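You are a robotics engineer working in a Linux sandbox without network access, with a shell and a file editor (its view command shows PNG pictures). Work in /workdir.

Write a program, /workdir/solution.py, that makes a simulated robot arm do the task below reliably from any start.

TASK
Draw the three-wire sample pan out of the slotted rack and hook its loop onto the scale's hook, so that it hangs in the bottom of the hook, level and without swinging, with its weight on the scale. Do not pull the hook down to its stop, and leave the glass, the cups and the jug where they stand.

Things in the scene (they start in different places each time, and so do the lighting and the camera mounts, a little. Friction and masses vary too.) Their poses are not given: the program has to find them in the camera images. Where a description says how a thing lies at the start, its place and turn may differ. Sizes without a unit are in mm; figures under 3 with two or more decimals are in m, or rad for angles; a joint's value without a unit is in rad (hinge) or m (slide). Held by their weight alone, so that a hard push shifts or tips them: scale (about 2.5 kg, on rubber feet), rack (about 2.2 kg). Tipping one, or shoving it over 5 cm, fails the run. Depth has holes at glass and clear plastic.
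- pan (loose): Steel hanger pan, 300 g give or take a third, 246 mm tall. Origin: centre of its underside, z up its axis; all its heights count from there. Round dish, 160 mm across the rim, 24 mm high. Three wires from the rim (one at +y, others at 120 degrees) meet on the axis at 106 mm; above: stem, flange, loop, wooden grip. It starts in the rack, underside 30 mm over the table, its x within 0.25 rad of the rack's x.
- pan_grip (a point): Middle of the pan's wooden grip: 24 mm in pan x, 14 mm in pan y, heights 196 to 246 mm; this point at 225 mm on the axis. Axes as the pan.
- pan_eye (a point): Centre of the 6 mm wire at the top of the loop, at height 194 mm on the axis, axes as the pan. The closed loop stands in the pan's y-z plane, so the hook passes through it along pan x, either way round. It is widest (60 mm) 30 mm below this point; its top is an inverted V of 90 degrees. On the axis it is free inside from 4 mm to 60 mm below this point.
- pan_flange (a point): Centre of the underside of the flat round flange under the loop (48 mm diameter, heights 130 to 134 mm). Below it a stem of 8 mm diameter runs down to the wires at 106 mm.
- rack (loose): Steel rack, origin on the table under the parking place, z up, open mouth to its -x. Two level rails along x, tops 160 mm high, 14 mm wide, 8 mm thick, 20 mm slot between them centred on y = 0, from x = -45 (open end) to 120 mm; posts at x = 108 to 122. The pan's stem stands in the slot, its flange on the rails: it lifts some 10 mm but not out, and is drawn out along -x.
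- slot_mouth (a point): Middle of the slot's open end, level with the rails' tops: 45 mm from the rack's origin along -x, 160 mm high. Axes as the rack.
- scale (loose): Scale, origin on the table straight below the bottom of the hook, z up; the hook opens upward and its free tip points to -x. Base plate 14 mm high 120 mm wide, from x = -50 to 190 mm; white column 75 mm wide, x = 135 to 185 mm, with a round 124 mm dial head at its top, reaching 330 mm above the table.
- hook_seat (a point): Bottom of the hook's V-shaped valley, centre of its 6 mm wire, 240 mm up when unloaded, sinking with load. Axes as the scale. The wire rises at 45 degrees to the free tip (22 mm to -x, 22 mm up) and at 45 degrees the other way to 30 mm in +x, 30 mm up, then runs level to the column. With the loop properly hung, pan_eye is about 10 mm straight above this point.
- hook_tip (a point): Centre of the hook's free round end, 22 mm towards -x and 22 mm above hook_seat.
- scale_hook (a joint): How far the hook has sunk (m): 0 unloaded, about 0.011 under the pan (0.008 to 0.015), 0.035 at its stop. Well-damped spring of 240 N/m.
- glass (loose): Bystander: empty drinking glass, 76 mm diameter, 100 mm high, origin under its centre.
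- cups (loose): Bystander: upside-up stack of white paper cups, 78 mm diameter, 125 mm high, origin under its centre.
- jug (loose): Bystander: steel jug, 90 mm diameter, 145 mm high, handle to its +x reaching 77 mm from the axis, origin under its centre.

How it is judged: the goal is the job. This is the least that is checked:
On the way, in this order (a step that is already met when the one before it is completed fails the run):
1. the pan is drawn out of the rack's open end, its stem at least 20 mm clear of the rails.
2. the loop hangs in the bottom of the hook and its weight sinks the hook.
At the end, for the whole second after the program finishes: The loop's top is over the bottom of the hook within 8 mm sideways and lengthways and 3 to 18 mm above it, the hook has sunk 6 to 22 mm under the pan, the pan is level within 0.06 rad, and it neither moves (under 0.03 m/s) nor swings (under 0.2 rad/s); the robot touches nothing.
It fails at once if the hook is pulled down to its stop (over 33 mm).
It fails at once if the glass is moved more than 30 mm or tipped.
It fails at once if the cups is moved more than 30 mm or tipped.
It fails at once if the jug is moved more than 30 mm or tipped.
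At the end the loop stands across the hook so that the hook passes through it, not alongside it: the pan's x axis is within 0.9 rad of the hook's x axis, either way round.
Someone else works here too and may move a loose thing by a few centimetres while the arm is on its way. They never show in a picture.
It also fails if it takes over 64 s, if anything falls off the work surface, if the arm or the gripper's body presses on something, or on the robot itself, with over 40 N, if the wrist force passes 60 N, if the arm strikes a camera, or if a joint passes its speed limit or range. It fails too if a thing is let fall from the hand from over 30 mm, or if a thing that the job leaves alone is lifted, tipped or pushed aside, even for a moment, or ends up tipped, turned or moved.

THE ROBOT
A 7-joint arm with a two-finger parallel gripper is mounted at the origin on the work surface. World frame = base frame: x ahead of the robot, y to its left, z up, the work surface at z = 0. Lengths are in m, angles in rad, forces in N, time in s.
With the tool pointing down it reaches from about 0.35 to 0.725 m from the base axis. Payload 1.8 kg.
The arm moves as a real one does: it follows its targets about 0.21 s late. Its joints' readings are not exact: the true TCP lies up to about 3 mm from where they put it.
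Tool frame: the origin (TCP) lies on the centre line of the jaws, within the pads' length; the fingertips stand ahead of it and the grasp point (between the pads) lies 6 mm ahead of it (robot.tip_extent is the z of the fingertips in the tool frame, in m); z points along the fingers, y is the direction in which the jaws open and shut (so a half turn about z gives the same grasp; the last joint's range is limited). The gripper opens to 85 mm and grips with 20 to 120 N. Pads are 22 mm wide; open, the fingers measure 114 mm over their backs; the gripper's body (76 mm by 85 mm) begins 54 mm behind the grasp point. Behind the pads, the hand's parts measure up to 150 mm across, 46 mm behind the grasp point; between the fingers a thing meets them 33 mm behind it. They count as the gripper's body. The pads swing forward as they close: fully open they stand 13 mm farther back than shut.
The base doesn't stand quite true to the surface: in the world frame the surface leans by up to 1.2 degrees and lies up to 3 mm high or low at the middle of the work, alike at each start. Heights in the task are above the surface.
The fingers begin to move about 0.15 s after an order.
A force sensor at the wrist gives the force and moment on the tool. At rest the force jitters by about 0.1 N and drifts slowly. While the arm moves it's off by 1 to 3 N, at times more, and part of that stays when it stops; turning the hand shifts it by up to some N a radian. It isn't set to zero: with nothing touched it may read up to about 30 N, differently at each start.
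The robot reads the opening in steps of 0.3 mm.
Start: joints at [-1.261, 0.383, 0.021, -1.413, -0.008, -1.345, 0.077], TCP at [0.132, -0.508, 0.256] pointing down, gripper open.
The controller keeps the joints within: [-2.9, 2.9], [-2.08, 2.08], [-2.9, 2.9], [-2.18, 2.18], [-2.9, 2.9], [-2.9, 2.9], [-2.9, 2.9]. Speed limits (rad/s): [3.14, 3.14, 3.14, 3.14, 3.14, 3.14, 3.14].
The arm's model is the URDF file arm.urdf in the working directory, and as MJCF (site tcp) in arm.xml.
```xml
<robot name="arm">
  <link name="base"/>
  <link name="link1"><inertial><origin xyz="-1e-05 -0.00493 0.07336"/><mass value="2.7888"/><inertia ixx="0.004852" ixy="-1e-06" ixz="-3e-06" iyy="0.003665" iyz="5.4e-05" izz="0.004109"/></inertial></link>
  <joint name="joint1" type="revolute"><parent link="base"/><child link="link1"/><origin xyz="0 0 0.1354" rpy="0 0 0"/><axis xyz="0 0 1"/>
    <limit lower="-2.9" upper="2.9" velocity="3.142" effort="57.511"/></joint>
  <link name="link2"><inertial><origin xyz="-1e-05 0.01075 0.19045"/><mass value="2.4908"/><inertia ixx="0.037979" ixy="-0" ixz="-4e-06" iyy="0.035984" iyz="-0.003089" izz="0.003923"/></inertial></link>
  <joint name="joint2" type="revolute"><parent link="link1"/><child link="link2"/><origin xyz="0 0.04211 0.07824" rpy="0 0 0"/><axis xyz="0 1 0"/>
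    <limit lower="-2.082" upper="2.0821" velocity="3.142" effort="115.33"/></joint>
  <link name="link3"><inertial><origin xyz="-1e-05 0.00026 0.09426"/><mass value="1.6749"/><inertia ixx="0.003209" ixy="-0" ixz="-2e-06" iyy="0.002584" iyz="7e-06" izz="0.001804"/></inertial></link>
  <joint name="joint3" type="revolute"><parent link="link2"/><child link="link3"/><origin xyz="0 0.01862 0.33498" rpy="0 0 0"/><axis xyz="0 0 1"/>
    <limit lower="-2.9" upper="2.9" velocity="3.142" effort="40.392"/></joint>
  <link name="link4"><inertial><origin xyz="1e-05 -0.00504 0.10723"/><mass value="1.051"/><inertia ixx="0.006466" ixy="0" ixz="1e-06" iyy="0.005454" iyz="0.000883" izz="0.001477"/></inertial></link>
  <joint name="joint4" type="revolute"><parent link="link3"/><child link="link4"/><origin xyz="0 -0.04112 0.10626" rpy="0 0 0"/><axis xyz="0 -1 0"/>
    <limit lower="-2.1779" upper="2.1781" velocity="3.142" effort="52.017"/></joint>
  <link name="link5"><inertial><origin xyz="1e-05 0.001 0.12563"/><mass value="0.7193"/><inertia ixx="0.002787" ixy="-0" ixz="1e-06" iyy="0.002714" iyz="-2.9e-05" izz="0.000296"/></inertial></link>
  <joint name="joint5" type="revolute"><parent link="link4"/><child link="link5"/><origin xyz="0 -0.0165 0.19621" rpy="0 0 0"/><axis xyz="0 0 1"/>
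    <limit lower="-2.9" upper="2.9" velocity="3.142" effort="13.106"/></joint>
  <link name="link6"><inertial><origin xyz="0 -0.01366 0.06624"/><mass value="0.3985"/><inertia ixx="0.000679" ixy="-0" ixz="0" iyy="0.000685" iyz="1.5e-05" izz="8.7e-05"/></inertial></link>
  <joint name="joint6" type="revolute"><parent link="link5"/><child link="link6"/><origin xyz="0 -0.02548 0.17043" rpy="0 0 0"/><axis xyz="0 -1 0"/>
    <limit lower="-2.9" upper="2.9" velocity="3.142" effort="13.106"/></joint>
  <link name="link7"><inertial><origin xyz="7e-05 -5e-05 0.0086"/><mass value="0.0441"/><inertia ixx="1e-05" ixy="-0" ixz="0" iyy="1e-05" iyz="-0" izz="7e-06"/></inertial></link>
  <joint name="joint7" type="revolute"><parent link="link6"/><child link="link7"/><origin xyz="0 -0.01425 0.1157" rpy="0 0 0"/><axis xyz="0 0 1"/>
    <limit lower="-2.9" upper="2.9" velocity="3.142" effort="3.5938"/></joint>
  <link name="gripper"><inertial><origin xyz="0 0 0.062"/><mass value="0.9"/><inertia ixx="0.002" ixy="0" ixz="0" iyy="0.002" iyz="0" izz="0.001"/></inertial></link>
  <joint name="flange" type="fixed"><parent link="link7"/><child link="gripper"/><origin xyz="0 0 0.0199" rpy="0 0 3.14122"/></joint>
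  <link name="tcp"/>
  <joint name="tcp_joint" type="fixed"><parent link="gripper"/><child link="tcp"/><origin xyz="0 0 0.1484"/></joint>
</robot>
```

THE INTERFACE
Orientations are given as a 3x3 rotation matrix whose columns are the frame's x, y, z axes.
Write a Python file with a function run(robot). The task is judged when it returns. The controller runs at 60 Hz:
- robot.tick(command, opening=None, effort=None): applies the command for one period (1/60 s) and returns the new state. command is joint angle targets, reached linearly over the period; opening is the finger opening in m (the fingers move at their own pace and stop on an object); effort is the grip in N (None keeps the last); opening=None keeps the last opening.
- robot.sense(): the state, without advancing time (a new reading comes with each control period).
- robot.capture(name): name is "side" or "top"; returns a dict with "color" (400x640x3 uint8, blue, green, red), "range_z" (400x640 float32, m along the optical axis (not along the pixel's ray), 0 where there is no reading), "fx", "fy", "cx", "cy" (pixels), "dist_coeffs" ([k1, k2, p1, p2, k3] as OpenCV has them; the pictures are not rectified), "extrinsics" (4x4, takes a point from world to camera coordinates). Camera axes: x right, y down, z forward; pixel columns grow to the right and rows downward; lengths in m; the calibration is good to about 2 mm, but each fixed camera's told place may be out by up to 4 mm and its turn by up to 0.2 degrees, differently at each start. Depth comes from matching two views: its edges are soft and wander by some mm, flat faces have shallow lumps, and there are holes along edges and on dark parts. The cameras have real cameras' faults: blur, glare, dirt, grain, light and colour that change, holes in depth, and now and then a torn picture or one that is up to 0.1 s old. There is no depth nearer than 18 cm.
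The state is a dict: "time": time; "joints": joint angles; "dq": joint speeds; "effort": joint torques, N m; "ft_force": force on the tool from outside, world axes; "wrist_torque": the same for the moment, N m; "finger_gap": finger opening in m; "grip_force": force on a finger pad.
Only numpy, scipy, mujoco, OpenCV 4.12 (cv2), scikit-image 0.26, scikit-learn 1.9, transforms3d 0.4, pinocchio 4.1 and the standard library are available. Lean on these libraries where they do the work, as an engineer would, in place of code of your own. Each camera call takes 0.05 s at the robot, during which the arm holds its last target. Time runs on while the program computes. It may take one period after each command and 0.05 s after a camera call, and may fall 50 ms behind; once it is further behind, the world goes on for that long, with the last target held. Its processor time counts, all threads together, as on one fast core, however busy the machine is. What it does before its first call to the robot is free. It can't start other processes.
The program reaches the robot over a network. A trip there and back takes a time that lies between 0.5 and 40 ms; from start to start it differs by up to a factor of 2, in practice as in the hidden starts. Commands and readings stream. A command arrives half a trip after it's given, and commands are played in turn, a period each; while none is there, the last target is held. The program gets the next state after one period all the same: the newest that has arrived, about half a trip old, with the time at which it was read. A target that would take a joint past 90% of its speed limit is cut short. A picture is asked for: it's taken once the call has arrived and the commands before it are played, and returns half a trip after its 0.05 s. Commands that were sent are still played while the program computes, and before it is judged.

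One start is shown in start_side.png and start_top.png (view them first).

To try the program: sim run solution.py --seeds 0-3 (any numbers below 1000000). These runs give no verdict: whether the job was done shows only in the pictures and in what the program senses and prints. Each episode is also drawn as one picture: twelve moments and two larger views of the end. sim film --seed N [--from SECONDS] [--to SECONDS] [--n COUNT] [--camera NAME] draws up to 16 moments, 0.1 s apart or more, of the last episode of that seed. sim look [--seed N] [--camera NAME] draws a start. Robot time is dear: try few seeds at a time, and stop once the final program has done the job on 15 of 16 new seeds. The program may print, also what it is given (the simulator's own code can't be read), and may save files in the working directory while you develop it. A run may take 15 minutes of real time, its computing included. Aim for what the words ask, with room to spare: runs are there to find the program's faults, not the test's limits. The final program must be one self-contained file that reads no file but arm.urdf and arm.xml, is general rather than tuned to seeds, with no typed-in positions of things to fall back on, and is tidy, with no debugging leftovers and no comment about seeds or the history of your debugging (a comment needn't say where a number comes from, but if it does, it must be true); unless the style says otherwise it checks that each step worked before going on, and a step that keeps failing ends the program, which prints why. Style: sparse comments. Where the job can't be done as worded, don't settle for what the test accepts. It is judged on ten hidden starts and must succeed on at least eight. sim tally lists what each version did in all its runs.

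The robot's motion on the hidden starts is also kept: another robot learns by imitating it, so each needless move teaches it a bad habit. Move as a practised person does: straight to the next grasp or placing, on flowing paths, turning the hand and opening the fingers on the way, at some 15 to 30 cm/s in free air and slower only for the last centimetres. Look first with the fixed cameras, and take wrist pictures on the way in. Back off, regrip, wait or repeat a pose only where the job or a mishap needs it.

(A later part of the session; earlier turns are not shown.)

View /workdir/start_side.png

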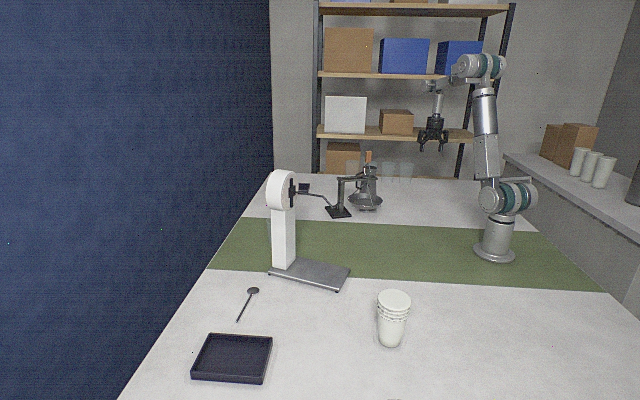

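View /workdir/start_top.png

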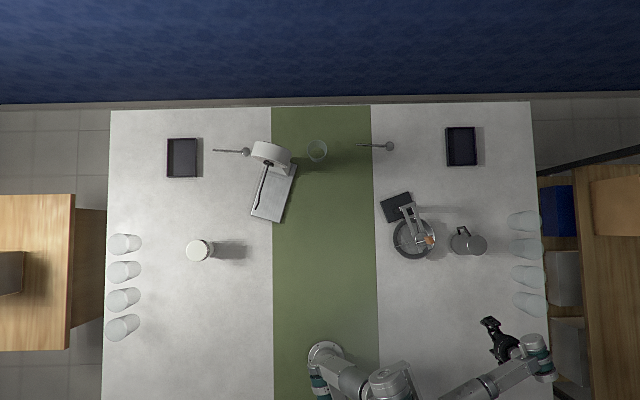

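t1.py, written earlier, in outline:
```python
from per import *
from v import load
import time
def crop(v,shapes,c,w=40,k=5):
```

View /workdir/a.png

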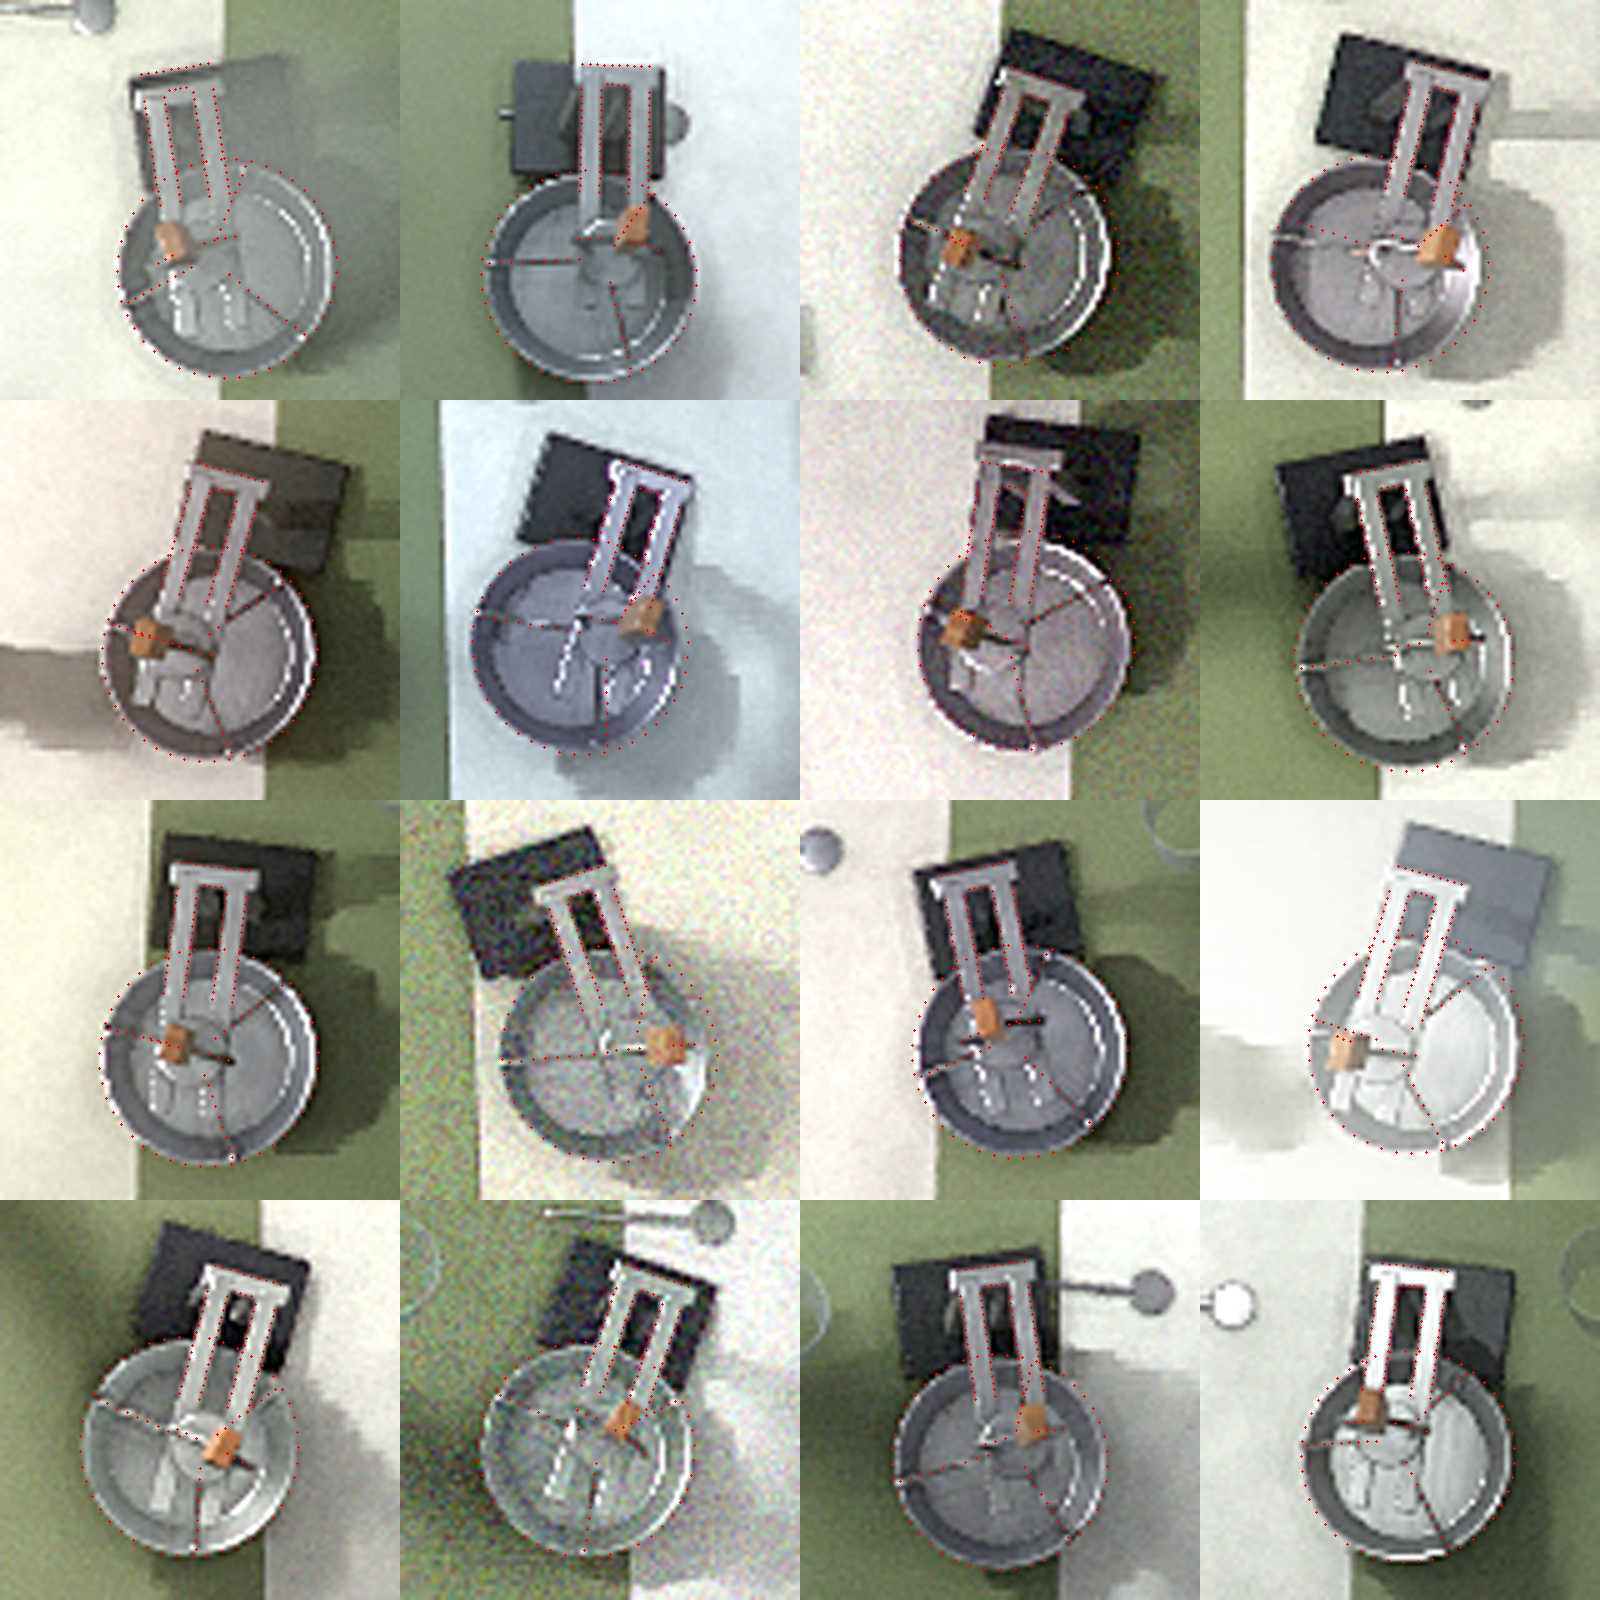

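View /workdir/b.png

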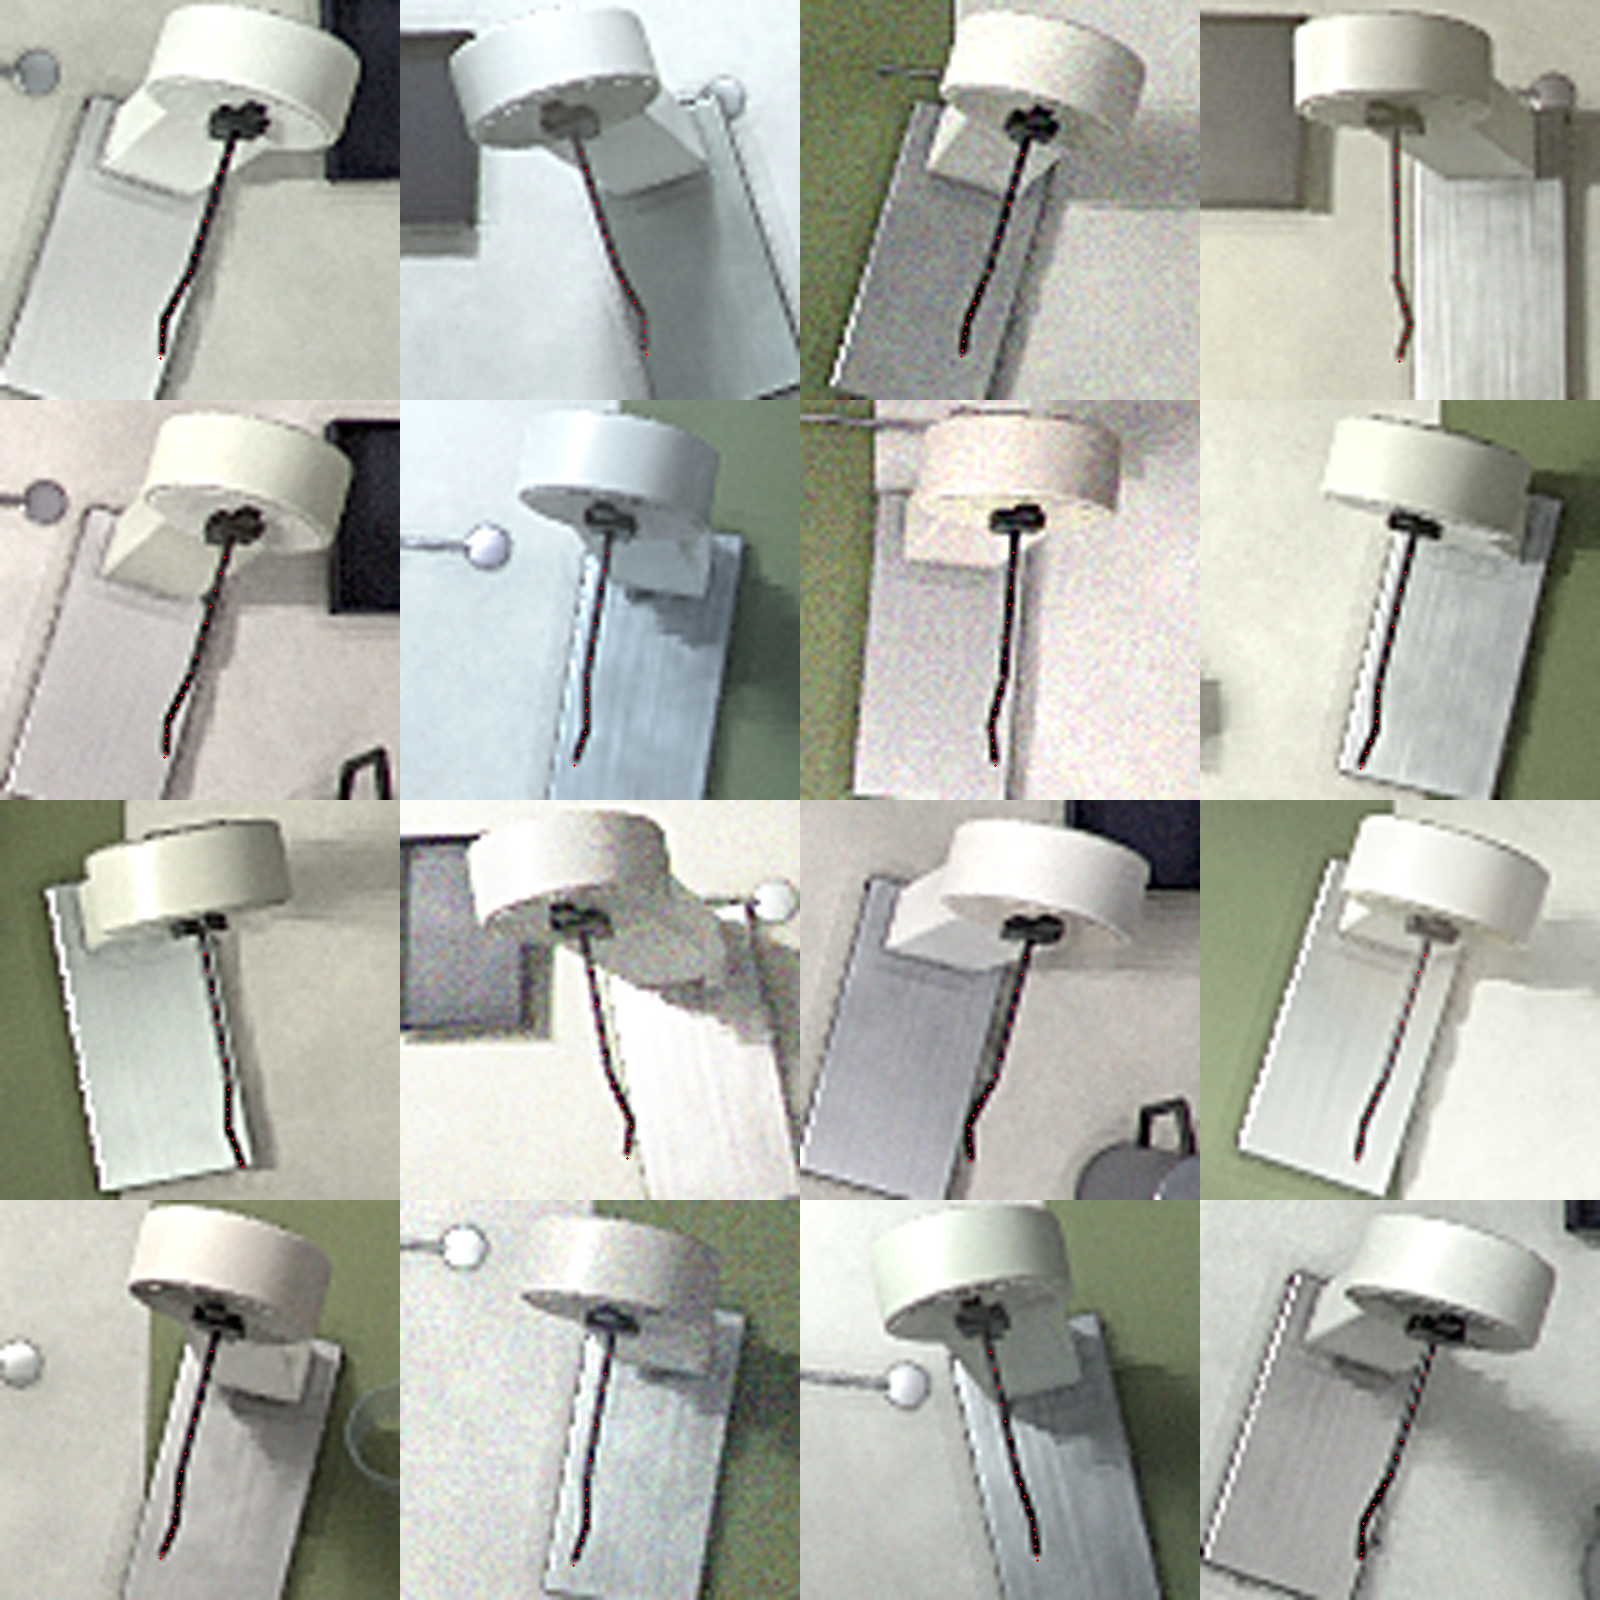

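```bash
cd /workdir; cat > t2.py <<'E'
from t1 import *
V=[]
for s in range(16):
    d=load(s);T=find_table([View(c['name'],c,np.eye(4),none) for c in d[:2]])
    for i in (0,2,4):
        top=View('top',d[i],T,none);V.append((top,find_grip(top)[0]))
for r in (.076,.077,.078,.079,.080):
  for z in (.021,.024):
    D=[];M=[]
    for top,g in V:
        p,m,_=top.refine(ring(r,z,90),np.array([g[0],g[1],PARKED,0]),(.008,.008,0,0),17);D.append((g-p[:3])[:2]*1e3);M.append(m)
    D=np.array(D);print(r,z,np.mean(M).round(3),D.mean(0),D.std(0),np.corrcoef(D[:,1],[g[1] for _,g in V])[0,1].round(2))
    if r==.078 and z==.024: print(D[::3].T)
E
OMP_NUM_THREADS=1 python t2.py
```

```text
0.076 0.021 0.448 [-0.2 -1.3] [1.9 1.8] 0.68
0.076 0.024 0.451 [-0.  -0.4] [1.7 3.1] 0.78
0.077 0.021 0.478 [-0.   0.8] [1.3 3.3] 0.78
0.077 0.024 0.483 [0.1 0.8] [1.4 3.6] 0.82
0.078 0.021 0.503 [0.7 1. ] [1.4 2.9] 0.75
0.078 0.024 0.504 [0.7 1. ] [1.3 3.2] 0.81
[[ 1.6  3.   0.4  0.   0.2  1.2  0.2  0.4 -0.8 -0.2 -0.8  0.6  0.2  0.8  3.   3.8]
 [ 5.2 -1.6  3.2 -0.4  3.6 -0.2  3.8 -0.2  3.8 -0.2  3.2  4.2 -2.8 -4.8 -4.2  2.2]]
0.079 0.021 0.51 [0.6 1.1] [1.2 2.4] 0.8
0.079 0.024 0.509 [0.8 1.1] [1.3 2.7] 0.86
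0.08 0.021 0.495 [0.4 1.1] [1.  2.3] 0.78
0.08 0.024 0.488 [0.6 1.1] [1.1 2.6] 0.84
```

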